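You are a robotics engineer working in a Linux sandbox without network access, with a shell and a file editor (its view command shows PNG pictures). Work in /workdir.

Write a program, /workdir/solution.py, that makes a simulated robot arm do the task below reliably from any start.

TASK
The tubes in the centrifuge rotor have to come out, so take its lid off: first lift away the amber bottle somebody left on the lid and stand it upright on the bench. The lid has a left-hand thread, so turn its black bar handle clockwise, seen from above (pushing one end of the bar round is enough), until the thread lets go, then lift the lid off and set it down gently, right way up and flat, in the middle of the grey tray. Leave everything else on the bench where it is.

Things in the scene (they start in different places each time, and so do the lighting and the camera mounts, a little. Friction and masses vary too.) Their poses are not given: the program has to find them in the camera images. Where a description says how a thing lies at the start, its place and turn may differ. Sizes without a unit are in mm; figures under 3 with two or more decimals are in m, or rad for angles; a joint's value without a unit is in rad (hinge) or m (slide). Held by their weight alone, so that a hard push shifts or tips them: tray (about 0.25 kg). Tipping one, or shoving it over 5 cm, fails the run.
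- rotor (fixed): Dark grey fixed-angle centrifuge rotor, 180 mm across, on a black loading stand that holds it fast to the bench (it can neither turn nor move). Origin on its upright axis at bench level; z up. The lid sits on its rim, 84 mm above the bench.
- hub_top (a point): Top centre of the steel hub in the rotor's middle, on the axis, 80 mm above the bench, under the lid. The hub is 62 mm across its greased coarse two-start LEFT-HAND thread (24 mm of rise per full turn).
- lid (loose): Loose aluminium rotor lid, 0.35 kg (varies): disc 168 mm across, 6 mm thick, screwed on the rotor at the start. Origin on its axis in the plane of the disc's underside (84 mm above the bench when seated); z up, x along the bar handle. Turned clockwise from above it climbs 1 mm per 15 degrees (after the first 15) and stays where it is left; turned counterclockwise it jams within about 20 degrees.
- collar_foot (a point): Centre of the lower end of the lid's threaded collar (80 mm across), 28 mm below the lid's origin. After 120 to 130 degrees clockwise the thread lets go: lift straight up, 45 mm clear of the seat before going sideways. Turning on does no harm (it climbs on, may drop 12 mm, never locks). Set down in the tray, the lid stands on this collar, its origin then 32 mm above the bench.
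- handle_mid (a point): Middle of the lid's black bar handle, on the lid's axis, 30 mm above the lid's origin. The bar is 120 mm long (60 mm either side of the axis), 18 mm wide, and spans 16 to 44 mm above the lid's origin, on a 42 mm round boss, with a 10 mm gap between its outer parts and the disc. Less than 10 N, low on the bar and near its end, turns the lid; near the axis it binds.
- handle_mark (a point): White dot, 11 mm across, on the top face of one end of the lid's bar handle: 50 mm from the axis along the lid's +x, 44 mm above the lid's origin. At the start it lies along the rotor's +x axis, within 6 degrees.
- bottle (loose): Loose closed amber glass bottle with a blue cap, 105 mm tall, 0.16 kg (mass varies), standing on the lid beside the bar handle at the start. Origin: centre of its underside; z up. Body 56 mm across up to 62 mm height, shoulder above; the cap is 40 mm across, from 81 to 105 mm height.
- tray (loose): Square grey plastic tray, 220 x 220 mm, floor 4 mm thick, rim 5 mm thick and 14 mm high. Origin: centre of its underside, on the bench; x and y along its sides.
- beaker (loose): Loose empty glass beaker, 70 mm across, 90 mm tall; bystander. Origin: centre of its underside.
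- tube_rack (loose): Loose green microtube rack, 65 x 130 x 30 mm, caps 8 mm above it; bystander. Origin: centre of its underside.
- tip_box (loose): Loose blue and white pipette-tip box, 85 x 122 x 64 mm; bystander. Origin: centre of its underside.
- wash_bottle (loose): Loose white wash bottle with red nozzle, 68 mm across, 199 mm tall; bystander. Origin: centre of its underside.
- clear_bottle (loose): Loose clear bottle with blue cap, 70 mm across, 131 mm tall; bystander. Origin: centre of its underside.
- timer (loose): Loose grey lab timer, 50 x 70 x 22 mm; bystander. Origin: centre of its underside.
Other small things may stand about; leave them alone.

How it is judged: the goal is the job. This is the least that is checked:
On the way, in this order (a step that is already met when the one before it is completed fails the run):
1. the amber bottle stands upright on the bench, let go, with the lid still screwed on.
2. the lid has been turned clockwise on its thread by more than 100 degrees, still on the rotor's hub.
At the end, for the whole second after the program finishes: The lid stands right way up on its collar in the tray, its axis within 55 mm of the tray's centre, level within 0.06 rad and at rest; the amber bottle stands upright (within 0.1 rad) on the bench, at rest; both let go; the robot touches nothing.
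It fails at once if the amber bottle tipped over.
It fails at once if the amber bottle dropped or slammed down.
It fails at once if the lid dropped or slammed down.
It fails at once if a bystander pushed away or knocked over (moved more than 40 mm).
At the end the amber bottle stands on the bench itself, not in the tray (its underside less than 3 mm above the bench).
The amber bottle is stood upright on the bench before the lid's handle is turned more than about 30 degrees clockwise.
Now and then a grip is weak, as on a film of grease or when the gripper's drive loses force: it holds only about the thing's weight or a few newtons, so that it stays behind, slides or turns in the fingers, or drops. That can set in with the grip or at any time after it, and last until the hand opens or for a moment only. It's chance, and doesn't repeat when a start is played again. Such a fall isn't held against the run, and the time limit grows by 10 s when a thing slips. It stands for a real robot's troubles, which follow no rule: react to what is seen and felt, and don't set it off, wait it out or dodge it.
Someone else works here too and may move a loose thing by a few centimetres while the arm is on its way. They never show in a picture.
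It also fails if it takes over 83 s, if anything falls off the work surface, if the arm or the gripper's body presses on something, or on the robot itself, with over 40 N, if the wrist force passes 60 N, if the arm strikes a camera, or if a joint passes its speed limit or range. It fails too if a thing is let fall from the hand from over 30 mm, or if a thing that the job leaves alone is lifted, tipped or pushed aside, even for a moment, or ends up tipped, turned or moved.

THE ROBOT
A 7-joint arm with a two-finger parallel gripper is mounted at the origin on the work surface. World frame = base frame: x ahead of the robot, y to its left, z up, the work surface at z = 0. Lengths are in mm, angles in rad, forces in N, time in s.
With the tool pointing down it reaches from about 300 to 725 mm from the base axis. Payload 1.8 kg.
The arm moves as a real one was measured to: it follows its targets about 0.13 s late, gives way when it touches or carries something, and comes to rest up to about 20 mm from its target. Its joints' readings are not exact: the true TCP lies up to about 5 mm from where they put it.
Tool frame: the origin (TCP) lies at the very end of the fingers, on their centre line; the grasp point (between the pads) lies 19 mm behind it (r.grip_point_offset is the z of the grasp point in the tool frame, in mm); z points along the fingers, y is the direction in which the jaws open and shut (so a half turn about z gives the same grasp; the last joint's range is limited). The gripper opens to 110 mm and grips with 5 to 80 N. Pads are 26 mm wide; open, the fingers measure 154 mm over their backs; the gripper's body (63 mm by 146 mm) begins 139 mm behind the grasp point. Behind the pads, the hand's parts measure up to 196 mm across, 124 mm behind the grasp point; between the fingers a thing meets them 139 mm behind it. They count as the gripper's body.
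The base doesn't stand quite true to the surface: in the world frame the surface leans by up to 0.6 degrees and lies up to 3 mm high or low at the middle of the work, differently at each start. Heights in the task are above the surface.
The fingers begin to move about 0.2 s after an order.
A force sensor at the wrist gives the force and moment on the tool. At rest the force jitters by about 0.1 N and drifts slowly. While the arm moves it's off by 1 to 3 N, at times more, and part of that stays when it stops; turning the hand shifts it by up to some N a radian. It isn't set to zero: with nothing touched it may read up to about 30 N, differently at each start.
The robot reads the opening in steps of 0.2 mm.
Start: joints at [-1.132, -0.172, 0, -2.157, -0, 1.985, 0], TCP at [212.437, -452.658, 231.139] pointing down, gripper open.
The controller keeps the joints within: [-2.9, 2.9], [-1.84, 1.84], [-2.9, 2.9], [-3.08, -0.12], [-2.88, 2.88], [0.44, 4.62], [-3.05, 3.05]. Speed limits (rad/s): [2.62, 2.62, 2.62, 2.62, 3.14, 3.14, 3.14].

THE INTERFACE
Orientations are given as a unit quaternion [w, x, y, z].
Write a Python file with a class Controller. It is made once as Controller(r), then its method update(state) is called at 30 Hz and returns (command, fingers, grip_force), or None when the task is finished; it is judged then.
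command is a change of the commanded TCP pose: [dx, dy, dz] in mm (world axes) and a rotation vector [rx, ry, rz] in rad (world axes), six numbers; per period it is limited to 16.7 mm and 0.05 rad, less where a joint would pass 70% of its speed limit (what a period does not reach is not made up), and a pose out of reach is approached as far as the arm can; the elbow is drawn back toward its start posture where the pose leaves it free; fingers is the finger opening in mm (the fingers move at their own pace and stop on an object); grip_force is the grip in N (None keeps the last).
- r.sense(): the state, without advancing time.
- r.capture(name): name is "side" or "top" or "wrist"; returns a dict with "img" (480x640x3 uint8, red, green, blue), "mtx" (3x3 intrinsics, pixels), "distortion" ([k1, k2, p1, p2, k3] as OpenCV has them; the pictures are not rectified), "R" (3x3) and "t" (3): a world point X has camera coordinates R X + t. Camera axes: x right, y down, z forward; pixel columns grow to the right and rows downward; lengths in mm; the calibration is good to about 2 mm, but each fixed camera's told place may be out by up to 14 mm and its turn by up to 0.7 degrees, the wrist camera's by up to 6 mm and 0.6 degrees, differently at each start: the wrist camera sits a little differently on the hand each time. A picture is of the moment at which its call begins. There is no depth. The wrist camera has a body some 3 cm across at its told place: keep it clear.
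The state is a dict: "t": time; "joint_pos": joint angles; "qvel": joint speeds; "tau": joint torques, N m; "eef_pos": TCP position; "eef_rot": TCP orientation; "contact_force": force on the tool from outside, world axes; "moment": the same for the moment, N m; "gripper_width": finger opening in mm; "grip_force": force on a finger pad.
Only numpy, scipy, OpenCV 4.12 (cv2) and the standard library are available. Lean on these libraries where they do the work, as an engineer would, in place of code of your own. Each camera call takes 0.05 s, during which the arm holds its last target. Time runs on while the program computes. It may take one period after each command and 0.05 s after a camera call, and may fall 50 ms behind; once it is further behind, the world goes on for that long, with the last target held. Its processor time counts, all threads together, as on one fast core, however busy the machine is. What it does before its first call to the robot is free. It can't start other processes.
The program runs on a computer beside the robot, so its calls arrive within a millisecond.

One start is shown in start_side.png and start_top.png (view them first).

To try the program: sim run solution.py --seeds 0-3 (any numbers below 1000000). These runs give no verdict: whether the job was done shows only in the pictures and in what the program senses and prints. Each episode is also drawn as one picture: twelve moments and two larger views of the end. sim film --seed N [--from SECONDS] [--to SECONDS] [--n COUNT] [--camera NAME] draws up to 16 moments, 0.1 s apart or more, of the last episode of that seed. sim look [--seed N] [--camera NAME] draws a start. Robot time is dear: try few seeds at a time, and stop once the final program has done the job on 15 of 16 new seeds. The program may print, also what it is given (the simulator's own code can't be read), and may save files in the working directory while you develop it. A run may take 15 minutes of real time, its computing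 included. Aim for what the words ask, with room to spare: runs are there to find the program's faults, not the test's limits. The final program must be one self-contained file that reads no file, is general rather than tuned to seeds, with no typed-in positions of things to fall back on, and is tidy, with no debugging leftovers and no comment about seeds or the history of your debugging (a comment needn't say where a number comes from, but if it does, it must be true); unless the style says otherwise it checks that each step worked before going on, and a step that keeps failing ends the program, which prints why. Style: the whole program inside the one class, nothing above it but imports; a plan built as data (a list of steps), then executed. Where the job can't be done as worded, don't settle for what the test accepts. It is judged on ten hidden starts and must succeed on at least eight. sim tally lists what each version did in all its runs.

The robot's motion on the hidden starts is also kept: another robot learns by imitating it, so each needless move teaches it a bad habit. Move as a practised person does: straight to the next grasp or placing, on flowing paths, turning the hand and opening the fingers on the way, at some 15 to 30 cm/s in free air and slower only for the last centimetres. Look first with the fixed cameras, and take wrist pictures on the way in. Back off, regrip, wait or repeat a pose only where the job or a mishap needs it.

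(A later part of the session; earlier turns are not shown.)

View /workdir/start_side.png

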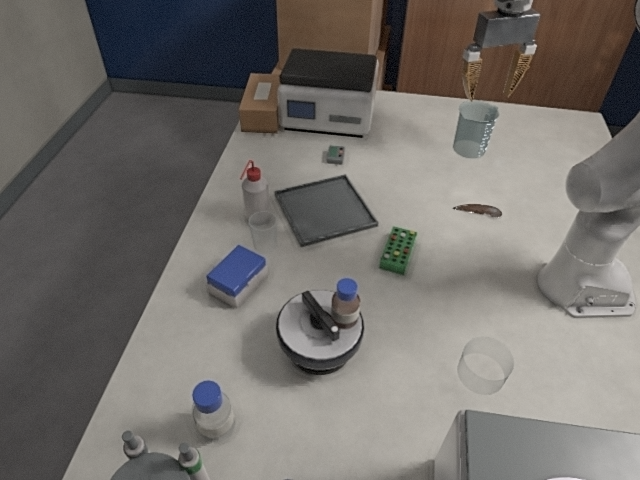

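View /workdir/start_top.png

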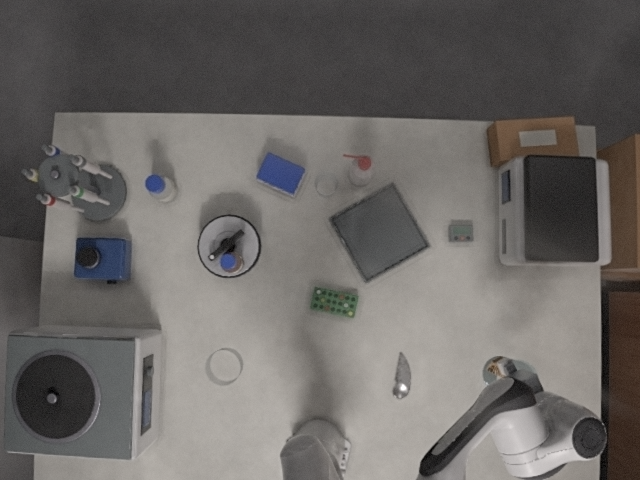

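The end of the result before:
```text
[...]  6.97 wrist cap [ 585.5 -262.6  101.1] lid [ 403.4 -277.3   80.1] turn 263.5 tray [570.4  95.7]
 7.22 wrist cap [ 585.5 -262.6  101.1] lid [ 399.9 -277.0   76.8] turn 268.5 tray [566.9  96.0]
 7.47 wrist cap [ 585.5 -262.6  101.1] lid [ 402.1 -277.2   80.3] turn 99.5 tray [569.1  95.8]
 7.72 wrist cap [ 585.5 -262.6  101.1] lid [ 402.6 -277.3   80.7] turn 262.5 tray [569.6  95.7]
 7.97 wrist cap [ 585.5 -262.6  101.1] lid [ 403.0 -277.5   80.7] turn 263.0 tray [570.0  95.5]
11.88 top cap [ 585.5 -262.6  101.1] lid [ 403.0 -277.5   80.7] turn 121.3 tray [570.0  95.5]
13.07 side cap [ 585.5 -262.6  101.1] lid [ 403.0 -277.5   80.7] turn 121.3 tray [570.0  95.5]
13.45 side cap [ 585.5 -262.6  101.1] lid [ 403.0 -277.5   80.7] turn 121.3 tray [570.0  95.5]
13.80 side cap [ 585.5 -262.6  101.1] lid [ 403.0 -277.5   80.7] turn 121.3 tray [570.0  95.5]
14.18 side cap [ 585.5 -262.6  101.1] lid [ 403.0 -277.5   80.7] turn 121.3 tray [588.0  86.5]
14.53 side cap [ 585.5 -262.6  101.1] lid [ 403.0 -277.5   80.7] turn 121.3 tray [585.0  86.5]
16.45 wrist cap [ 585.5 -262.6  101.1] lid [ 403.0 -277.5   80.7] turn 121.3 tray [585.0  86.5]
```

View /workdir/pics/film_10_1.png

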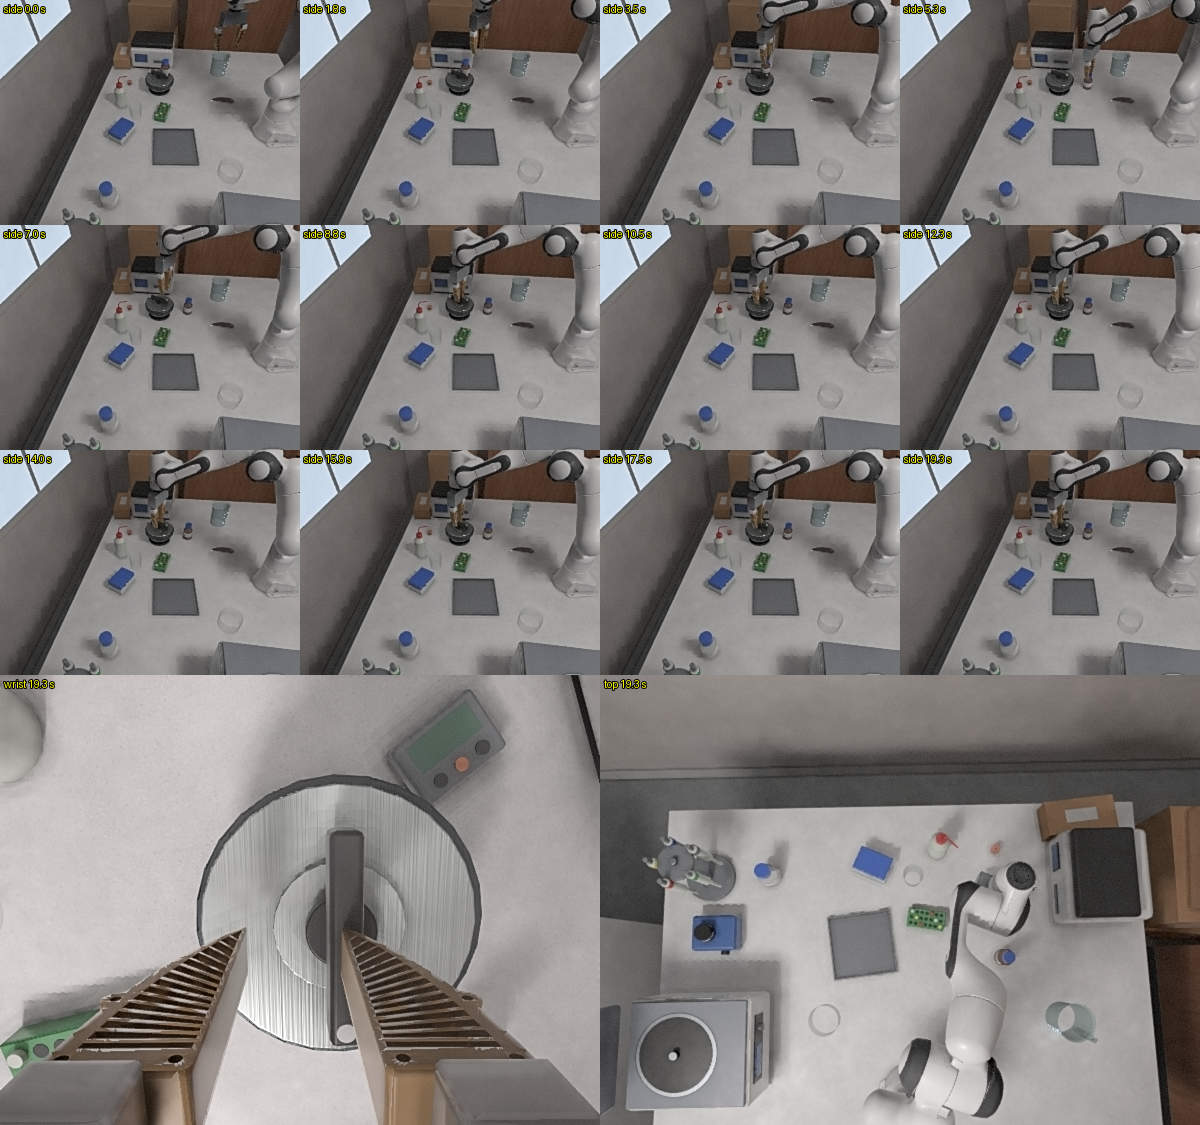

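```bash
cd /workdir; python3 - <<'E'
s=open('/workdir/solution.py').read()
def between(a,b,new):
    global s
    i=s.index(a);j=s.index(b,i);s=s[:i]+new+s[j:]
def rep(a,b):
    global s
    assert s.count(a)==1,a
    s=s.replace(a,b)

rep("CAP_DEPTH, BAR_DEPTH = 25, 23 ","CAP_DEPTH, BAR_DEPTH = 25, 20 ")
between("    def __init__(self, r):","    def update(",'''    def __init__(self, r):
        cv2.setNumThreads(1)
        self.r = r
        # Each step: its name, its action, when it is called for, and the step to go back to if it fails.
        self.plan = [
            ("survey the bench", self.survey, lambda: True, "survey the bench"),
            ("find the bottle", self.search_bottle, lambda: self.lost, "find the bottle"),
            ("grasp the bottle", self.grasp_bottle, lambda: not (self.held or self.bottle_placed), "find the bottle"),
            ("stand the bottle on the bench", self.park_bottle, lambda: self.held, "find the bottle"),
            ("find the lid", self.search_lid, lambda: self.lost, "find the lid"),
            ("grasp the lid", self.grasp_lid, lambda: not (self.held or self.lid_placed), "find the lid"),
            ("unscrew the lid", self.unscrew_lid, lambda: self.held and self.turn_left > 0.12, "find the lid"),
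            ("set the lid in the tray", self.park_lid, lambda: self.held, "find the lid"),
            ("withdraw and check the lid", self.withdraw, lambda: True, "find the lid"),
        ]
        self.job = self.execute()
        self.held = None                # the fingers' opening on the thing they hold
        self.lost = self.bottle_placed = self.lid_placed = False
        self.tried_spots = []

        self.now, self.looked = 0, -np.inf
        self.fingers, self.grip = 110, self.CAP_GRIP
        self.ref, self.sent = np.zeros(6), None         # where the hand should be; the arm's target
        self.trim, self.error, self.velocity = np.zeros((3, 6))
        self.tare = None                # while set, the hand yields to forces that differ from it
        self.mount = np.zeros(4)        # the wrist camera's shift and roll from its told place
        self.bias = {"top": np.zeros(3), "side": np.zeros(3)}       # the fixed cameras' shifts

''')
between("    def execute(self):","    # ---------------------------------------------------------------- motion",'''    def execute(self):
        names = [step[0] for step in self.plan]
        failures = dict.fromkeys(names, 0)
        index = 0
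        while index < len(self.plan):
            name, action, called_for, fallback = self.plan[index]
            index += 1
            if not called_for():
                continue
            try:
                yield from action()
                print(f"{self.now:5.1f} s  done: {name}")
            except self.Mishap as why:
                print(f"{self.now:5.1f} s  could not {name}: {why}")
                failures[name] += 1
                if failures[name] == self.TRIES:
                    print(f"Giving up: '{name}' failed {self.TRIES} times.")
                    return
                self.lost, index = not self.held, names.index(fallback)
                self.stay()
                yield

    # ---------------------------------------------------------------- steps

    def survey(self):
        self.calibrate_wrist(self.look("wrist"))
        top, side = self.look("top"), self.look("side")
        score, axis = self.find_rotor(top, (500, 0, self.SEAT), (250, 500), 3)
        self.require(score > 0.4, "the rotor is not in sight")
        self.seat = np.r_[axis, self.SEAT]
        self.lid, self.turn, self.tilt = self.seat.copy(), self.find_bar(top, self.seat)[1], np.zeros(2)
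        self.free_turn = self.turn - self.UNSCREW
        self.cap = self.find_cap(top, self.seat + self.up(self.DISC_TOP + self.BOTTLE_HEIGHT), 90)
        self.require(self.cap is not None, "the bottle is not in sight")
        score, self.tray, self.tray_turn = self.find_tray(top, (500, 0), (250, 500), np.radians(range(0, 90, 5)), 5)
        self.require(score > 0.5, "the tray is not in sight")
        self.track_tray(top)
        self.bias["side"][:2] = self.tray - self.find_tray(side, self.tray, 60, [self.tray_turn], 2)[1]
        self.spots, self.room = self.find_room(top)
        self.tall = self.find_tall(top)
        yield

    def search_bottle(self):
        def locate(cam):
            for support in (self.SEAT + self.DISC_TOP, 0):
                cap = self.find_cap(cam, np.r_[self.pose[:2], self.floor + support + self.BOTTLE_HEIGHT], 300)
                if cap is not None and self.is_bottle(cam, cap) and self.on_rotor(cap) == (support > 0):
                    self.cap = cap
                    return True

        yield from self.search(locate, self.CAP_OPENING, self.SEAT + self.DISC_TOP + self.BOTTLE_HEIGHT + 25)
        self.track_tray(self.look("side"))
        self.bottle_placed = bool(self.out_of_the_way(self.cap[:2], -30))

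    def grasp_bottle(self):
        on_lid = self.on_rotor(self.cap)

        def locate(cam):
            if on_lid and self.track_seat(cam):
                self.cap[2] = self.seat[2] + self.DISC_TOP + self.BOTTLE_HEIGHT
            cap = self.find_cap(cam, self.cap, 70)
            self.cap = self.cap if cap is None else cap
            return cap is not None

        away = self.cap - self.seat
        yaw = self.bar_yaw() if on_lid else self.hand_yaw(np.arctan2(away[1], away[0]), self.cap)
        yield from self.swoop(lambda: self.at(self.cap - self.up(self.CAP_DEPTH), yaw), self.CAP_DEPTH,
                              self.CAP_OPENING, locate)
        yield from self.close(self.CAP_WIDTH, self.CAP_GRIP)
        self.hang = self.pose[2] - (self.cap[2] - self.BOTTLE_HEIGHT)
        self.in_hand = self.cap_in_hand()

    def park_bottle(self):
        spot, over_bar = self.choose_spot()
        start = self.ref.copy()
        end = self.at([*spot, self.floor + self.hang], self.easy_yaw(spot))
        height = self.seat[2] + self.hang + (self.BAR_TOP + 25 if over_bar else self.DISC_TOP + 36)

        def slid():
            seen = self.cap_in_hand()
            return 0 if seen is None or self.in_hand is None else (seen - self.in_hand)[2]

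        yield from self.carry([self.level(start, height), self.level(end, height), end], [(15, 30), (70, 70)], 2.5, slid)
        yield from self.release(self.CAP_OPENING)
        self.cap = self.find_cap(self.look("wrist"), np.r_[self.pose[:2], self.floor + self.BOTTLE_HEIGHT], 15)
        self.require(self.cap is not None, "it is not seen standing where it was let go")
        self.bottle_placed = True

    def search_lid(self):
        yield from self.search(self.find_lid, self.BAR_OPENING, self.SEAT + self.BAR_TOP + 50)
        self.track_tray(self.look("wrist"))
        self.lid_placed = self.lid_in_tray()

    def grasp_lid(self):
        across = self.bar_yaw() - self.turn

        def goal():
            lean = Rotation.from_rotvec([*self.tilt, 0])
            hand = lean if np.linalg.norm(self.tilt) > 0.08 else Rotation.identity()
            yaw = self.turn + across
            angles = (hand * Rotation.from_euler("z", yaw)).as_euler("ZYX")
            return np.r_[self.lid + lean.apply(self.up(self.BAR_TOP - self.BAR_DEPTH)),
                         yaw + self.wrap(angles[0] - yaw), angles[1:]]

        yield from self.swoop(goal, self.BAR_DEPTH, self.BAR_OPENING, self.track_lid)
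        yield from self.close(self.BAR_WIDTH, self.BAR_GRIP, yielding=True)
        self.hang = self.BAR_TOP - self.BAR_DEPTH - (goal()[2] - self.pose[2])

    def unscrew_lid(self):
        lead, angle = self.turn - self.pose[3], self.turn_left
        for _ in self.glide([self.ref + [0, 0, self.RISE * angle, -angle, 0, 0]], speed=280):
            self.turn = self.pose[3] + lead
            if self.width > self.held + 4:
                yield from self.release(self.BAR_OPENING)
                raise self.Mishap("the bar turned in the fingers")
            yield
        yield from self.wait(lambda: self.pose[3] + lead < self.free_turn + 0.1, 1.5)
        self.turn = self.pose[3] + lead
        if self.turn_left > 0.1 or self.weak:
            yield from self.release(self.BAR_OPENING)
            raise self.Mishap("the grip went weak" if self.turn_left <= 0.1 else "the lid does not turn far enough")

    def park_lid(self):
        self.track_tray(self.look("top"))
        self.stay()
        start, lead, unloaded = self.ref.copy(), self.turn - self.pose[3], self.force[2]
        end = self.at([*self.tray, self.floor + self.TRAY_FLOOR + self.COLLAR + self.hang], self.easy_yaw(self.tray))
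        height = max(self.seat[2] + 66 + self.hang, start[2] + 45)
        over = [self.at([*start[:2], height], start[3]), self.level(end, self.seat[2] + 56 + self.hang)]
        via = [over[0] + share * (over[1] - over[0]) + [*side, 0, 0, 0, 0] for share, side in self.detour(start[:2])]

        def slid():
            fit = self.fit_lid(self.look("wrist"), self.pose[:3] - self.up(self.hang + 4), self.turn, np.zeros(2))
            return self.pose[2] - self.hang - fit[1][2] if fit[0] > 0.5 else 0

        def watch(left):
            self.turn = self.pose[3] + lead
            if self.pose[2] < start[2] + 15 and self.on_rotor(self.pose) and self.force[2] < unloaded - 20:
                self.free_turn = self.turn - np.pi / 4
                self.held = None
                raise self.Mishap("the thread still holds")
            if not self.on_rotor(self.pose):
                self.free_turn = np.inf
            if 30 < left < 330 and self.due(0.3):
                self.track_tray(self.look("side"))
                self.shift[:2] = self.tray - end[:2]

        yield from self.carry([over[0], *via, over[1], end], [(18, 50), *[(60, 60)] * len(via), (100, 70)], 4.5, slid, watch)
        yield from self.release(self.BAR_OPENING)
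        self.lid, self.tilt = np.r_[self.pose[:2], self.floor + self.TRAY_FLOOR + self.COLLAR], np.zeros(2)

    def withdraw(self):
        for _ in self.glide([self.level(self.ref, max(self.ref[2], self.lid[2] + self.BAR_TOP + 60))]):
            yield
        cam = self.look("wrist")
        self.require(self.track_lid(cam), "it is not seen where it was let go")
        self.track_tray(cam)
        self.lid_placed = self.lid_in_tray()
        self.require(self.lid_placed, "it does not stand flat in the middle of the tray")
        print(f"The lid stands {np.linalg.norm(self.lid[:2] - self.tray):.0f} mm from the tray's centre.")

    # ---------------------------------------------------------------- skills

    def search(self, locate, opening, height):
        """Opens the hand and rises until locate() finds the thing in a wrist picture."""
        self.fingers = opening
        yield from self.wait(lambda: self.width > opening - 12, 1.0)
        for z in (height, height + 130):
            for _ in self.glide([self.at([*self.ref[:2], max(self.ref[2], self.floor + z)], self.ref[3])]):
                yield
            if locate(self.look("wrist")):
                self.lost = False
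                return
            self.fingers = 110
        raise self.Mishap("it is not in sight")

    def swoop(self, goal, depth, opening, locate):
        """Flies to the grasp pose goal(), which locate() refines from wrist pictures on the way in."""
        first, start = goal(), self.ref.copy()
        approach = Rotation.from_euler("ZYX", first[3:]).apply(self.up(1))
        above = first + np.r_[approach * (depth + 55), 0, 0, 0]
        if np.linalg.norm((first - start)[:2]) < 30:
            path, blends = [above - np.r_[approach * 35, 0, 0, 0], first], [(40, 15)]
        elif start[2] < self.floor + 160:
            path, blends = [self.level(start, max(above[2] - 5, self.floor + 160)), above, first], [(45, 70), (90, 45)]
        else:
            path, blends = [above + np.r_[approach * 15, 0, 0, 0], first], [(130, 60)]
        seen, halted = False, 0
        for left in self.glide(path, blends, finish=(15, 70)):
            if left < 300 and self.pose[2] > self.floor + self.BOTTLE_HEIGHT + 10:
                self.fingers = opening
            if depth - 10 < left < 180 and self.due(0.25):
                seen = locate(self.look("wrist")) or seen
                self.shift = goal() - first
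            astray = np.linalg.norm((self.shift - self.shifted + self.error)[:2])
            self.halt = left < depth + 25 and (not seen or astray > 7 + 0.4 * max(left - depth, 0))
            halted += self.dt * self.halt
            self.require(halted < 2, "the hand does not get above it" if seen else "the wrist camera does not find it")
            yield
        yield from self.wait(lambda: (np.abs(self.pose - goal())[:3] < [3.5, 3.5, 6]).all(), 1.0)

    def close(self, size, grip, yielding=False):
        self.fingers, self.grip = 0, grip
        yield from self.wait(lambda: self.width < size + 20, 1.0)
        if yielding:
            self.tare = self.force.copy()
        yield from self.wait(lambda: self.width < size + 2 and not self.weak, 0.7)
        yield
        self.require(abs(self.width - size) < 6, f"the fingers closed to {self.width:.0f} mm")
        self.require(not self.weak, "the grip is weak")
        self.held = self.width

    def carry(self, path, blends, touch, slid, watch=None):
        """Carries the held thing along the path and lowers it until its support takes the weight.

        slid() tells from a wrist picture how far the thing has slid in the fingers. If it slides or the
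        grip fails as it is lifted, it is put back for a fresh grip.
        """
        start, end = self.ref.copy(), path[-1]
        loads, lift_checked, descent_checked = deque(maxlen=14), False, False
        for left in self.glide(path[:-1] + [end - [0, 0, self.OVERRUN, 0, 0, 0]], blends,
                               begin=(20, 75), finish=(self.OVERRUN + 9, self.CREEP)):
            if self.width < self.held - 7:
                self.held = None
                raise self.Mishap("it slipped from the fingers")
            just_lifted = self.pose[2] > start[2] + 7 and not lift_checked
            lift_checked |= just_lifted
            overhead = left > 100 and np.linalg.norm((self.ref - start)[:2]) < 10
            if (just_lifted and slid() > 4) or (overhead and self.weak):
                yield from self.put_back(start, touch)
                raise self.Mishap("the grip is weak")
            if left < 100 and not descent_checked:
                descent_checked, self.shift[2] = True, np.clip(slid() - 2, 0, 25)
            if watch:
                watch(left)
            loads.append(self.force[2])
            height = self.pose[2] - end[2] - self.shift[2]
            if left < 100 and self.pressed(loads, touch if height < 10 else 9):
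                self.stay()
                self.require(height < 12, "it met something on the way down")
                return
            yield

    def put_back(self, pose, touch):
        """Lowers the held thing to where it was taken from, and leaves the fingers to be opened."""
        self.stay()
        loads = deque(maxlen=14)
        for _ in self.glide([pose], speed=60):
            loads.append(self.force[2])
            if self.pressed(loads, 2 * touch):
                break
            yield
        self.held = None

    def release(self, opening):
        size, self.fingers, self.held = self.held, opening, None
        yield from self.wait(lambda: self.width > size + 18, 1.5)
        self.require(self.width > size + 18, "the fingers do not open")

    @property
    def weak(self):
        return self.state["grip_force"] < 0.3 * self.grip

    @staticmethod
    def pressed(loads, force):
        """Whether the last two upward forces stand out from those before."""
        return len(loads) > 3 and min(loads[-1], loads[-2]) > np.median(loads) + force

    # ---------------------------------------------------------------- choices

    @property
    def floor(self):
        return self.seat[2] - self.SEAT

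    @property
    def turn_left(self):
        return max(self.turn - self.free_turn, 0)

    def on_rotor(self, place):
        return np.linalg.norm(place[:2] - self.seat[:2]) < 90

    def lid_in_tray(self):
        return np.linalg.norm(self.lid[:2] - self.tray) < 30 and np.linalg.norm(self.tilt) < 0.08

    def hand_yaw(self, heading, place, spare=0):
        """The nearest yaw along or against a heading that leaves the last joint a spare clockwise turn."""
        yaws = heading + np.pi * np.arange(-5, 6)
        joint = np.arctan2(place[1], place[0]) - yaws
        excess = np.maximum(np.maximum(-joint, joint + spare) - self.WRIST_RANGE, 0)
        return yaws[np.argmin(1000 * excess + np.abs(yaws - self.ref[3]))]

    def bar_yaw(self):
        return self.hand_yaw(self.turn, self.lid, self.turn_left)

    def easy_yaw(self, place):
        """The present yaw, or the nearest that the last joint allows at that place."""
        bearing = np.arctan2(place[1], place[0])
        return np.clip(self.ref[3], bearing - self.WRIST_RANGE, bearing + self.WRIST_RANGE)

    def out_of_the_way(self, spots, margin):
        """Whether a bottle there is clear of the rotor, the tray and the lid's way between them."""
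        along = self.heading(self.tray_turn + np.array([0, np.pi / 2]))
        return ((np.linalg.norm(spots - self.seat[:2], axis=-1) > 165 + margin)
                & (np.abs((spots - self.tray) @ along.T).max(-1) > 200 + margin)
                & (self.gap(spots, self.seat[:2], self.tray) > 125 + margin))

    def choose_spot(self):
        """The nearest roomy place for the bottle, and whether the way there leads over the bar."""
        here, spots = self.pose[:2], self.spots + self.bias["top"][:2]
        usable = self.out_of_the_way(spots, 0)
        for thing in self.tall + self.bias["top"][:2]:
            usable &= self.gap(thing, here, spots) > min(110, np.linalg.norm(thing - here) - 1)
        for tried in self.tried_spots:
            usable &= np.linalg.norm(spots - tried, axis=1) > 70
        self.require(usable.any(), "there is no free place on the bench")
        bar = self.seat[:2] + np.linspace(-60, 60, 13)[:, None] * self.heading(self.turn)
        over_bar = self.gap(bar[:, None], here, spots).min(0) < min(np.linalg.norm(bar - here, axis=1).min() - 2, 50)
        cost = np.linalg.norm(spots - here, axis=1) + 50 * over_bar + 5 * np.maximum(80 - self.room, 0)
        best = np.where(usable, cost, np.inf).argmin()
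        self.tried_spots.append(spots[best])
        return spots[best], over_bar[best] or not self.on_rotor(here)

    def detour(self, start):
        """Waypoints (share of the way, step aside) that keep the lid off tall things on its way to the tray."""
        things = np.r_[self.tall + self.bias["top"][:2], [self.cap[:2]]]
        wanted = np.r_[np.full(len(self.tall), self.DISC_RADIUS + 55), 90]
        for place in (start, self.tray):
            wanted = np.minimum(wanted, np.linalg.norm(things - place, axis=1) - 3)
        run = self.tray - start
        aside = run[::-1] * [-1, 1] / (np.linalg.norm(run) + 1e-9)

        def cost(step):
            way = start + np.outer([0, 0.3, 0.7, 1], run) + np.outer([0, step, step, 0], aside)
            return abs(step) + 20 * np.maximum(wanted - self.gap(things[:, None], way[:-1], way[1:]).min(1), 0).sum()

        step = min(range(-120, 121, 20), key=cost)
        return [(share, step * aside) for share in (0.3, 0.7) if step]

''')
rep("push, drift = 0.3 * error + 0.03 * (error - self.error) / dt, 3.2 * error","push, drift = 0.45 * error + 0.04 * (error - self.error) / dt, 4.2 * error")
between("    def stay(self):","    def glide(",'''    def stay(self):
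        """Stops yielding or travelling: the reference takes over from about where the hand is."""
        if self.tare is not None:
            self.trim[:3] = self.sent[:3] - self.pose[:3]
            self.tare = None
        self.smooth[:3], self.error[:3], self.velocity[2] = self.pose[:3], 0, 0
        self.ref = self.smooth + self.velocity / self.SMOOTHING

''')
rep("speed=SPEED, ease=(0, 0)):","speed=SPEED, begin=(0, 0), finish=(0, 0)):")
rep("""ease: the length and speed of a slow
        finish. Meanwhile the caller may displace the path by self.shift, or stop on it by self.halt.""","""begin, finish: the length and speed
        of a slow start and end. The caller may displace the path by self.shift, or stop on it by self.halt.""")
rep("""        if ease[0]:
            allowed[grid > total - ease[0]] = ease[1]
""","""        allowed[grid < begin[0]], allowed[grid > total - finish[0]] = begin[1], finish[1]
""")
rep("    SCALE =","    OVERRUN = 10                        # how far below its expected height a support is felt for\n    SCALE =")
between("    def track_seat(","    def find_bar(",'''    def track_seat(self, cam):
        """Measures the screwed-on lid in a wrist picture, and ties the fixed cameras' frame to it."""
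        score, axis = self.find_rotor(cam, self.seat + self.up(3), 45, 2)
        self.lid = np.r_[axis, self.seat[2]]
        if score < 0.3 or not self.track_lid(cam):
            self.lid = self.seat.copy()
            return False
        moved = (self.lid - self.seat) * [1, 1, 0]
        self.bias = {name: bias + moved for name, bias in self.bias.items()}
        self.tray = self.tray + moved[:2]
        self.seat, self.free_turn = self.lid.copy(), self.turn - self.UNSCREW
        return True

    def track_lid(self, cam):
        score, *pose = self.fit_lid(cam, self.lid, self.turn, self.tilt)
        if score > 0.5:
            self.lid, self.turn, self.tilt = pose
        return score > 0.5

    def find_lid(self, cam):
        """Looks for the lid anywhere under the hand: first for its bar, then for the lean of its disc."""
        turns = np.radians(range(0, 180, 6))
        corners = np.array([60 - 9j, 60 + 9j, -60 + 9j, -60 - 9j, 60 - 9j]) * np.exp(1j * turns)[:, None] / 2.5
        shapes = [self.outline(np.c_[c.real, c.imag], 6) for c in corners]
        bars = []
        for z in self.floor + np.array([70, 95, 125]):
            view, corner = self.plan_view(cam, cam["grey"], [*self.pose[:2], z], 230, 2.5)
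            hidden = self.plan_view(cam, cam["clear"], [*self.pose[:2], z], 230, 2.5)[0] == 0
            score, at, index = self.match(cv2.GaussianBlur(view, (0, 0), 1), shapes, hidden)
            bars.append((score, np.r_[corner + 2.5 * at, z], turns[index]))
        _, top, turn = max(bars, key=lambda bar: bar[0])
        turn += np.pi * (np.cos(self.find_bar(cam, top - self.up(self.BAR_TOP))[1] - turn) < 0)
        turn = self.turn + self.wrap(turn - self.turn)
        best = (0,)
        for tilt in [np.zeros(2), *(lean * self.heading(k * np.pi / 4) for lean in (0.2, 0.4) for k in range(8))]:
            origin = top - Rotation.from_rotvec([*tilt, 0]).apply(self.up(self.BAR_TOP))
            best = max(best, self.fit_lid(cam, origin, turn, tilt, (10, 6, 3)), key=lambda fit: fit[0])
            if best[0] > 0.85:
                break
        if best[0] > 0.6:
            self.lid, self.turn, self.tilt = best[1:]
        return best[0] > 0.6

    def fit_lid(self, cam, origin, turn, tilt, ranges=(6, 3)):
        """Fits the edges of the disc, bar and dot to the picture: share matched, origin, turn and tilt."""
        def frame(p):
            return cv2.Rodrigues(np.r_[p[4:], 0])[0] @ cv2.Rodrigues(np.r_[0, 0, p[3]])[0]

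        pose = np.r_[origin, turn, tilt]
        eye = (cam["eye"] - origin) @ frame(pose)
        rim, dot = (self.heading(np.linspace(0, 2 * np.pi, n, endpoint=False)) for n in (72, 12))
        bar, facing = self.outline(np.array([(60, -9), (60, 9), (-60, 9), (-60, -9), (60, -9)], float), 12)
        keep = np.where(facing[:, 0] == 0, np.abs(bar[:, 0]) > 24, np.abs(bar[:, 1]) < 5)
        bar, facing = bar[keep], facing[keep]
        flank_shows = ((eye[:2] - bar) * facing).sum(1) > 0
        points = np.r_[np.c_[self.DISC_RADIUS * rim, np.full(72, self.DISC_TOP)],
                       np.c_[5.5 * dot + (50, 0), np.full(12, self.BAR_TOP)],
                       np.c_[bar, np.where(flank_shows, 18, self.BAR_TOP - 2)]]
        normals = np.c_[np.r_[rim, dot, facing], np.zeros(len(points))]
        seated = np.linalg.norm(origin[:2] - self.seat[:2]) < 45
        outside = np.r_[np.full(72, -1 if seated else 0), np.full(12, -1), np.ones(len(bar))]     # brighter or darker
        pixel = np.linalg.norm(cam["eye"] - origin) / cam["mtx"][0, 0]
        for reach in ranges:
            steps = np.arange(-reach - 1, reach + 1.1, 0.5)
            lines = (points[:, None] + steps[:, None] * normals[:, None]) @ frame(pose).T + pose[:3]
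            lines = self.project(cam, lines).reshape(len(points), -1, 2).astype(np.float32)
            slope = ndimage.gaussian_filter1d(cv2.remap(cam["grey"], lines, None, cv2.INTER_LINEAR), 1.3, order=1)
            slope = np.where(outside[:, None] == 0, np.abs(slope), outside[:, None] * slope)[:, 2:-2]
            shown = cv2.remap(cam["clear"], lines, None, cv2.INTER_NEAREST).all(1)
            found = shown & (slope.max(1) > 0.012)
            if found.sum() < 45:
                return 0, origin, turn, tilt
            edges = lines[found, slope[found].argmax(1) + 2]
            across = lines[found, -1] - lines[found, 0]
            across /= np.linalg.norm(across, axis=1, keepdims=True)
            fit = optimize.least_squares(
                lambda p: np.r_[((self.project(cam, points[found] @ frame(p).T + p[:3]) - edges) * across).sum(1) * pixel,
                                5 * p[4:]],
                pose, loss="cauchy", f_scale=0.7, x_scale=[1, 1, 1, 0.01, 0.01, 0.01], max_nfev=8)
            pose = fit.x
        return (np.abs(fit.fun[:-2]) < 1).sum() / max(shown.sum(), 80), pose[:3], pose[3], pose[4:]

''')
between("    def find_cap(","    @staticmethod\n    def project",'''    def find_cap(self, cam, guess, reach):
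        """The centre of the top of an upright blue cap near the guess and at its height, or None."""
        fit = self.fit_cap(cam, guess, reach)
        return fit[0] if fit and abs(fit[1] - 19.5) < 1.5 + fit[2] else None

    def cap_in_hand(self):
        """The centre of the held cap's top in the tool frame, its depth told by its size, or None."""
        cam = self.look("wrist")
        fit = self.fit_cap(cam, cam["tcp"] + self.up(self.CAP_DEPTH), 25)
        if fit:
            return cam["hand"].inv().apply(cam["eye"] + (fit[0] - cam["eye"]) * 19.5 / fit[1] - cam["tcp"])

    def fit_cap(self, cam, guess, reach):
        """Centre, radius and pixel size of the roundest blue blob near the guess, at its height, or None."""
        tint = self.tint(cam, 2)
        _, labels, stats, centres = cv2.connectedComponentsWithStats((tint > 0.1).astype(np.uint8))
        pixel = np.linalg.norm(cam["eye"] - guess) / cam["mtx"][0, 0]
        near = np.linalg.norm(self.cast(cam, centres, guess[2]) - guess[:2], axis=1) < reach
        area = stats[:, cv2.CC_STAT_AREA] * pixel ** 2
        best, result = 0.6, None
        for label in np.flatnonzero(near & (area > 400) & (area < 3000)):
            blob = labels == label
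            blob &= tint > 0.55 * np.percentile(tint[blob], 70)
            rim = max(cv2.findContours(blob.astype(np.uint8), cv2.RETR_EXTERNAL, cv2.CHAIN_APPROX_NONE)[0], key=len)[:, 0]
            rim = rim[cam["clear"][rim[:, 1], rim[:, 0]] > 0]
            if len(rim) * pixel < 60:
                continue
            rim = rim[::len(rim) // 80 + 1]
            upper, lower = self.cast(cam, rim, guess[2]), self.cast(cam, rim, guess[2] - 14)
            fit = optimize.least_squares(lambda c: self.gap(c[:2], upper, lower) - c[2], [*upper.mean(0), 20],
                                         loss="soft_l1", f_scale=pixel)
            score = (np.abs(fit.fun) < 1.2 + pixel).mean()
            if score > best:
                best, result = score, (np.r_[fit.x[:2], guess[2]], fit.x[2], pixel)
        return result

    def is_bottle(self, cam, cap):
        return True

    def find_room(self, cam):
        """Places on the bench in comfortable reach, and how far each is from anything with an edge."""
        detail = np.abs(cv2.GaussianBlur(cam["grey"], (0, 0), 0.9) - cv2.GaussianBlur(cam["grey"], (0, 0), 2))
        view, corner = self.plan_view(cam, detail, (450, 0, 0), (400, 600), 4)
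        _, labels, stats, _ = cv2.connectedComponentsWithStats((view > 3.2 * np.median(view)).astype(np.uint8))
        empty = (labels == 0) | (stats[labels, cv2.CC_STAT_AREA] < 5)
        room = 4 * cv2.distanceTransform(empty.astype(np.uint8), cv2.DIST_L2, 5)[::2, ::2]
        spots = corner + 8 * np.dstack(np.indices(room.shape)[::-1])
        reach = np.linalg.norm(spots, axis=2)
        usable = (room > 45) & (reach > 340) & (reach < 670) & (np.abs(spots[..., 1]) < 0.85 * spots[..., 0])
        return spots[usable], room[usable]

    def find_tall(self, cam):
        """Where the wash bottle and the clear bottle stand, told by their red and blue caps."""
        places = []
        for channel, height in ((0, 170), (2, 131)):
            mask = (self.tint(cam, channel) > 0.11).astype(np.uint8)
            count, labels, stats, _ = cv2.connectedComponentsWithStats(mask)
            area = stats[:, cv2.CC_STAT_AREA] * ((cam["eye"][2] - height) / cam["mtx"][0, 0]) ** 2
            depth = cv2.distanceTransform(mask, cv2.DIST_L2, 3)
            for label in np.flatnonzero((area > 500) & (area < 4000)):
                places.append(self.cast(cam, cv2.minMaxLoc(depth, (labels == label).astype(np.uint8))[3], height)[0])
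        return np.reshape([place for place in places if not self.on_rotor(place)], (-1, 2))

    @staticmethod
    def tint(cam, channel):
        """How far one colour channel stands above the other two."""
        planes = list(cv2.split(cv2.GaussianBlur(cam["img"], (0, 0), 0.7).astype(np.float32)))
        main = planes.pop(channel)
        return (main - np.maximum(*planes)) / (main + 20)

''')
rep("def match(view, shapes):","def match(view, shapes, hidden=False):")
rep("strength = cv2.magnitude(gx, gy) + 0.03","strength = np.where(hidden, np.inf, cv2.magnitude(gx, gy) + 0.03)")
open('/workdir/solution.py','w').write(s)
s=open('dev/wrap.py').read()
s=s.replace("""name = f"/workdir/data/run_{int(s.first_axis[0])}_{int(s.first_axis[1])}.pkl\"""","""name = f"/workdir/data/run_{int(s._log[0]['seat'][0])}_{int(s._log[0]['seat'][1])}.pkl\"""").replace("'error')","'error', 'tilt')")
open('dev/wrap.py','w').write(s)
E
cat > dev/off.py <<'E'
import sys;sys.path.insert(0,'/workdir')
import numpy as np,cv2,pickle,glob,time
from solution import Controller,Rotation
np.set_printoptions(precision=1,suppress=True,linewidth=220,floatmode='fixed')
class R:
    def sense(s):return s.st
    def capture(s,n):return s.get(n)
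def start(pics):
    r=R();c=Controller(r);r.st=pics[0][1];d={p[0]:p[2] for p in pics[:3]};r.get=d.get;c.dt=0;c.read(r.st);list(c.survey());return c
def look(c,p):
    c.r.st=p[1];c.r.get=lambda n:p[2];return c.look(p[0])
E
cat > dev/t3.py <<'E'
from off import *
for f in sorted(glob.glob('data/run_*')):
    log,pics=pickle.load(open(f,'rb'));c=start(pics);print(f,c.tall,c.seat,round(c.turn*57.3))
    for p in pics[3:]:
        if p[0]!='wrist':continue
        l=min(log,key=lambda l:abs(l['st']['t']-p[1]['t']));cam=look(c,p);t=time.time()
        if p[1]['t']<5.2:ok=c.track_seat(cam)
        elif np.linalg.norm(c.pose[:2]-c.seat[:2])<200:ok=c.track_lid(cam)
        else:
            c.turn=float(l['turn']);ok=c.find_lid(cam);c.track_tray(cam);print(c.tray)
        t=time.time()-t
        print(f"{p[1]['t']:.2f}",ok,round(c.fit_lid(cam,c.lid,c.turn,c.tilt)[0],2),c.lid,c.lid-l['lid'],round(c.turn*57.3,1),round(l['turn']*57.3,1),c.tilt*57.3,round(t*1000))
E
OMP_NUM_THREADS=1 python3 dev/t3.py
```

```text
data/run_413_-273.pkl [[ 820.4 -184.6]
 [ 777.1 -295.7]
 [ 267.2 -452.2]
 [ 749.7  384.2]
 [ 747.3 -501.8]
 [ 106.5  468.2]] [ 413.0 -273.0   84.0] 264
2.02 True 0.89 [ 403.7 -277.7   81.3] [-0.0 -0.1 -0.3] 263.9 263.0 [ 0.4 -0.3] 21
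2.27 True 0.89 [ 403.6 -277.6   81.2] [-0.1 -0.0  0.0] 263.9 263.0 [ 0.2 -0.3] 14
2.52 True 0.87 [ 403.8 -277.3   81.1] [-0.1 -0.0  0.1] 264.0 263.0 [ 0.5 -0.3] 15
2.77 True 0.83 [ 403.7 -277.5   81.0] [-0.1 -0.2  0.2] 263.9 263.0 [ 0.8 -0.5] 13
3.02 True 0.86 [ 403.4 -277.5   80.8] [-0.0 -0.1  0.8] 263.7 263.5 [ 0.8 -0.5] 24
6.97 False 0.4 [ 403.4 -277.5   80.8] [-0.0 -0.1  0.8] 263.7 263.5 [ 0.8 -0.5] 13
7.22 True 0.66 [ 401.5 -277.0   79.6] [ 1.6 -0.0  2.9] 263.4 268.5 [ 1.0 -0.5] 12
7.47 True 0.82 [ 402.3 -277.2   80.9] [ 0.2 -0.0  0.5] 265.1 99.5 [ 1.0 -0.1] 15
7.72 True 0.79 [ 402.5 -277.4   81.5] [-0.0 -0.1  0.7] 263.4 262.5 [ 0.6 -0.7] 14
7.97 True 0.89 [ 402.8 -277.6   81.7] [-0.3 -0.1  1.0] 264.0 263.0 [ 1.0 -1.0] 16
[588.4  92.5]
16.45 False 0 [ 402.8 -277.6   81.7] [-0.3 -0.1  1.0] 121.3 121.3 [ 1.0 -1.0] 408
[585.4  89.5]
16.60 False 0 [ 402.8 -277.6   81.7] [-0.3 -0.1  1.0] 121.3 121.3 [ 1.0 -1.0] 396
data/run_467_297.pkl [[ 792.7   -0.2]
 [ 769.9 -299.8]
 [ 257.4 -450.2]
 [ 726.4 -503.8]
 [ 685.0  402.9]
 [ 117.0  472.6]] [467.0 297.0  84.0] 191
3.48 True 0.73 [461.5 292.5  87.7] [ 0.2  0.2 -0.9] 191.0 191.0 [ 0.3 -0.2] 13
3.73 True 0.79 [461.5 292.5  88.0] [ 0.1  0.2 -0.8] 191.3 191.0 [ 0.5 -0.2] 14
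3.98 True 0.81 [461.5 292.5  87.9] [-0.0  0.2 -1.2] 191.2 191.5 [ 0.7 -0.4] 12
4.23 True 0.79 [461.5 292.3  88.9] [-0.0  0.0 -0.4] 191.4 192.0 [ 0.4 -0.4] 11
4.48 True 0.81 [461.3 292.7  88.8] [-0.0  0.0 -0.4] 191.3 191.5 [ 0.4 -0.7] 15
8.70 False 0 [461.3 292.7  88.8] [-0.0  0.0 -0.4] 191.3 191.5 [ 0.4 -0.7] 1
8.95 False 0 [461.3 292.7  88.8] [-0.0  0.0 -0.4] 191.3 191.5 [ 0.4 -0.7] 1
9.20 True 0.68 [461.2 292.5  90.2] [ 0.0 -0.1  0.1] 196.5 193.0 [ 0.1 -0.2] 15
9.45 True 0.82 [461.1 292.8  89.4] [ 0.1  0.0 -0.4] 191.4 192.0 [ 0.2 -0.4] 13
9.70 True 0.89 [460.8 292.9  89.4] [-0.1  0.1 -0.2] 191.9 192.0 [-0.1 -0.4] 16
[ 515.3 -113.3]
17.33 True 0.93 [ 517.4 -112.7   33.7] [  56.5 -405.5  -55.9] 45.4 47.2 [ 0.2 -0.2] 58
[ 515.3 -113.3]
17.48 True 0.93 [ 517.6 -112.7   34.2] [  56.7 -405.5  -55.4] 45.2 47.2 [ 0.5 -0.0] 58
data/run_482_-246.pkl [[ 770.4 -169.7]
 [ 765.9 -310.2]
 [ 255.4 -466.8]
 [ 769.6 -515.5]
 [ 661.9  381.4]
 [ 117.3  451.6]] [ 482.0 -246.0   84.0] 30
1.25 True 0.71 [ 485.0 -236.0   82.5] [ 0.1 -0.0  0.1] 29.1 29.5 [0.0 0.2] 15
1.50 True 0.68 [ 484.9 -235.6   81.5] [-0.1 -0.0 -0.2] 28.2 29.0 [ 0.6 -0.0] 12
1.75 True 0.9 [ 484.4 -235.3   80.7] [-0.1  0.0 -0.2] 28.0 28.5 [-0.5 -0.7] 14
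2.00 True 0.91 [ 484.1 -235.6   80.2] [-0.2  0.0 -0.1] 27.8 28.5 [-0.4 -0.6] 13
2.25 True 0.76 [ 484.2 -235.9   81.4] [ 0.1 -0.3  0.8] 30.2 28.0 [1.4 0.3] 16
6.50 True 0.54 [ 484.7 -236.1   80.1] [ 0.6 -0.5 -0.5] 28.1 28.0 [-0.0 -0.3] 12
6.75 True 0.87 [ 484.6 -235.7   81.1] [ 0.0 -0.1 -0.0] 27.4 27.5 [ 0.0 -0.2] 14
7.00 True 0.97 [ 484.3 -235.8   80.7] [-0.2  0.0 -0.4] 27.7 28.0 [-0.3 -0.7] 15
7.25 True 0.93 [ 484.2 -236.0   81.0] [ 0.0 -0.3  0.3] 29.5 28.0 [ 0.8 -0.0] 14
7.50 True 0.86 [ 483.9 -235.6   80.9] [-0.2  0.0  0.5] 28.3 29.0 [ 0.1 -0.5] 15
[543.2 179.1]
15.58 False 0 [ 483.9 -235.6   80.9] [-0.2  0.0  0.5] -112.7 -112.7 [ 0.1 -0.5] 423
[543.2 179.1]
15.73 False 0 [ 483.9 -235.6   80.9] [-0.2  0.0  0.5] -112.7 -112.7 [ 0.1 -0.5] 453
data/run_587_-279.pkl [[ 789.4 -103.3]
 [ 755.5 -277.1]
 [ 715.8 -476.8]
 [ 704.7  479.8]] [ 587.0 -279.0   84.0] 159
1.28 True 0.57 [ 600.0 -304.8   85.9] [ 13.0 -25.8   1.9] 156.7 158.5 [0.1 0.5] 16
1.53 True 0.88 [ 600.1 -304.6   85.0] [ 0.0 -0.1  0.3] 157.1 157.0 [0.0 0.2] 18
1.78 True 0.94 [ 599.8 -304.8   85.2] [ 0.0 -0.1  0.2] 157.1 157.0 [ 0.1 -0.0] 15
2.03 True 0.94 [ 599.4 -304.8   85.0] [ 0.1 -0.1 -0.0] 157.0 157.0 [0.3 0.1] 21
2.28 True 0.83 [ 599.2 -304.9   85.4] [-0.0 -0.1  0.3] 157.3 157.5 [-0.1 -0.3] 17
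6.23 True 0.64 [ 600.0 -304.4   84.1] [-0.1  0.1 -0.3] 157.0 157.0 [0.1 0.5] 19
6.48 True 0.84 [ 599.9 -304.7   84.3] [-0.1 -0.0 -0.5] 157.2 157.5 [0.4 0.1] 18
6.73 True 0.91 [ 599.7 -304.9   85.3] [ 0.0 -0.1  0.3] 157.4 157.0 [ 0.1 -0.0] 21
6.98 True 0.9 [ 599.3 -305.0   85.5] [0.1 0.0 0.1] 157.6 157.0 [0.1 0.1] 27
7.23 True 0.95 [ 598.9 -305.0   85.9] [-0.2  0.2  0.6] 157.9 157.5 [-0.8 -0.8] 27
8.48 True 0.79 [ 598.3 -307.2   87.1] [-0.2  0.0  1.1] 156.6 157.5 [-1.6 -3.7] 19
8.73 True 0.81 [ 597.9 -305.3   86.6] [-0.2  0.3  1.1] 157.2 157.0 [-1.5 -3.3] 20
8.98 True 0.84 [ 597.9 -305.4   86.2] [-0.2  0.1  0.7] 157.4 157.0 [-0.8 -2.3] 25
9.23 True 0.9 [ 597.8 -305.2   86.0] [-0.2  0.1  0.7] 157.7 157.5 [-0.5 -1.0] 15
9.48 True 0.98 [ 597.8 -305.2   85.9] [-0.2  0.1  0.8] 157.6 157.5 [-0.6 -1.0] 12
9.73 True 0.97 [ 597.7 -305.1   85.7] [-0.2  0.2  0.6] 157.9 157.5 [-0.7 -1.0] 16
11.88 True 0.89 [ 600.0 -304.3   86.7] [-0.2  0.2  0.9] 157.7 157.5 [-0.4 -1.1] 16
12.13 True 0.86 [ 600.1 -304.2   86.7] [-0.3  0.3  0.9] 158.2 157.5 [-0.8 -1.0] 13
12.38 True 0.8 [ 600.0 -304.0   87.3] [-0.3  0.4  1.3] 158.4 157.5 [-0.8 -1.5] 14
12.63 True 0.82 [ 599.5 -303.5   86.3] [-0.2  0.3  0.7] 158.2 157.5 [-0.6 -1.1] 13
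12.88 True 0.88 [ 599.5 -303.6   86.0] [-0.2  0.2  0.4] 158.1 157.5 [-0.4 -0.9] 13
13.13 True 0.83 [ 599.5 -303.6   85.7] [-0.2  0.1  0.3] 158.5 157.5 [-0.1 -0.6] 17
13.38 True 0.81 [ 599.6 -303.5   86.3] [-0.2  0.2  0.8] 158.1 157.5 [-0.6 -1.1] 16
13.63 True 0.87 [ 599.6 -303.4   86.3] [-0.3  0.3  0.7] 157.9 157.5 [-0.8 -1.2] 22
13.88 True 0.86 [ 599.6 -303.4   86.1] [-0.3  0.2  0.6] 157.9 157.5 [-0.7 -0.9] 14
14.13 True 0.84 [ 599.6 -303.4   85.9] [-0.3  0.3  0.4] 158.0 157.5 [-0.7 -0.8] 24
14.38 True 0.87 [ 599.6 -303.4   86.2] [-0.2  0.3  0.5] 157.9 157.5 [-0.7 -0.9] 19
14.63 True 0.8 [ 599.7 -303.4   86.2] [-0.3  0.3  0.5] 157.8 157.5 [-0.7 -0.9] 14
14.88 True 0.81 [ 599.6 -303.5   86.2] [-0.3  0.2  0.5] 158.1 157.5 [-0.6 -1.1] 29
15.13 True 0.81 [ 599.7 -303.5   86.4] [-0.3  0.3  0.7] 158.1 157.5 [-0.6 -1.1] 16
15.38 True 0.88 [ 599.6 -303.5   86.5] [-0.2  0.4  0.8] 157.9 157.5 [-0.9 -1.2] 16
15.63 True 0.86 [ 599.6 -303.6   86.1] [-0.2  0.3  0.5] 158.0 157.0 [-0.6 -0.8] 24
15.88 True 0.85 [ 599.5 -303.7   85.8] [-0.3  0.2  0.1] 157.8 157.5 [-0.8 -0.8] 17
16.17 True 0.8 [ 599.8 -303.6   86.6] [-0.1  0.4  1.0] 157.9 157.0 [-0.8 -1.4] 20
16.42 True 0.8 [ 599.7 -303.7   86.1] [-0.2  0.3  0.5] 158.0 157.0 [-0.6 -0.8] 21
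16.67 True 0.82 [ 599.7 -303.6   86.4] [-0.2  0.4  0.8] 157.7 156.5 [-0.8 -1.1] 19
16.92 True 0.78 [ 599.6 -303.7   86.1] [-0.2  0.4  0.4] 157.9 156.5 [-0.8 -0.8] 21
17.17 True 0.82 [ 599.6 -303.7   86.4] [-0.2  0.3  0.8] 158.1 156.5 [-0.8 -1.1] 20
17.42 True 0.79 [ 599.7 -304.0   85.6] [-0.1  0.0  0.0] 157.9 156.5 [-0.6 -0.2] 24
17.67 True 0.81 [ 599.7 -304.2   85.7] [-0.2 -0.2  0.1] 159.3 156.5 [ 0.3 -0.5] 31
17.92 True 0.81 [ 599.6 -303.9   86.1] [-0.2  0.1  0.5] 158.0 156.5 [-0.8 -0.7] 22
data/run_620_168.pkl [[ 728.9 -152.2]
 [ 752.3 -294.8]
 [ 243.4 -442.5]
 [ 740.4 -500.0]
 [ 695.5  444.3]
 [ 147.4  469.4]] [620.0 168.0  84.0] 211
2.58 True 0.64 [631.4 163.2  88.9] [-0.1 -0.3  0.3] 210.0 209.0 [-0.6  0.5] 16
2.83 True 0.83 [631.2 164.4  87.2] [ 0.2 -0.0 -0.2] 209.5 210.0 [0.2 0.5] 14
3.08 True 0.92 [630.8 164.6  87.0] [ 0.0  0.0 -0.3] 209.6 209.5 [0.3 0.4] 16
3.33 True 0.91 [630.5 164.5  87.3] [ 0.1 -0.1  0.1] 209.3 210.0 [0.3 0.2] 15
3.58 True 0.81 [630.4 164.5  87.3] [-0.0 -0.0 -0.1] 209.8 210.0 [0.2 0.1] 15
8.90 True 0.69 [631.1 163.8  85.4] [ 0.1 -0.7 -2.8] 212.0 210.5 [-1.0 -0.4] 14
9.15 True 0.85 [630.8 164.3  87.1] [-0.0 -0.1 -0.4] 210.6 210.5 [-0.3  0.1] 14
9.40 True 0.92 [630.6 164.5  87.5] [-0.0  0.1  0.0] 210.6 210.5 [-0.1 -0.1] 11
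9.65 True 0.91 [630.4 164.5  87.7] [ 0.0 -0.1  0.0] 210.6 210.5 [0.1 0.2] 17
9.90 True 0.89 [630.0 164.5  88.1] [-0.3 -0.2  0.4] 210.1 210.0 [ 0.4 -0.8] 15
[ 519.4 -303.5]
18.45 True 0.92 [ 513.4 -290.4   36.5] [-116.9 -455.1  -51.2] 65.0 67.6 [-1.1  0.2] 66
[ 519.4 -306.5]
18.60 True 0.86 [ 513.5 -290.5   36.5] [-116.7 -455.2  -51.2] 65.0 67.6 [-1.3  0.3] 60
```

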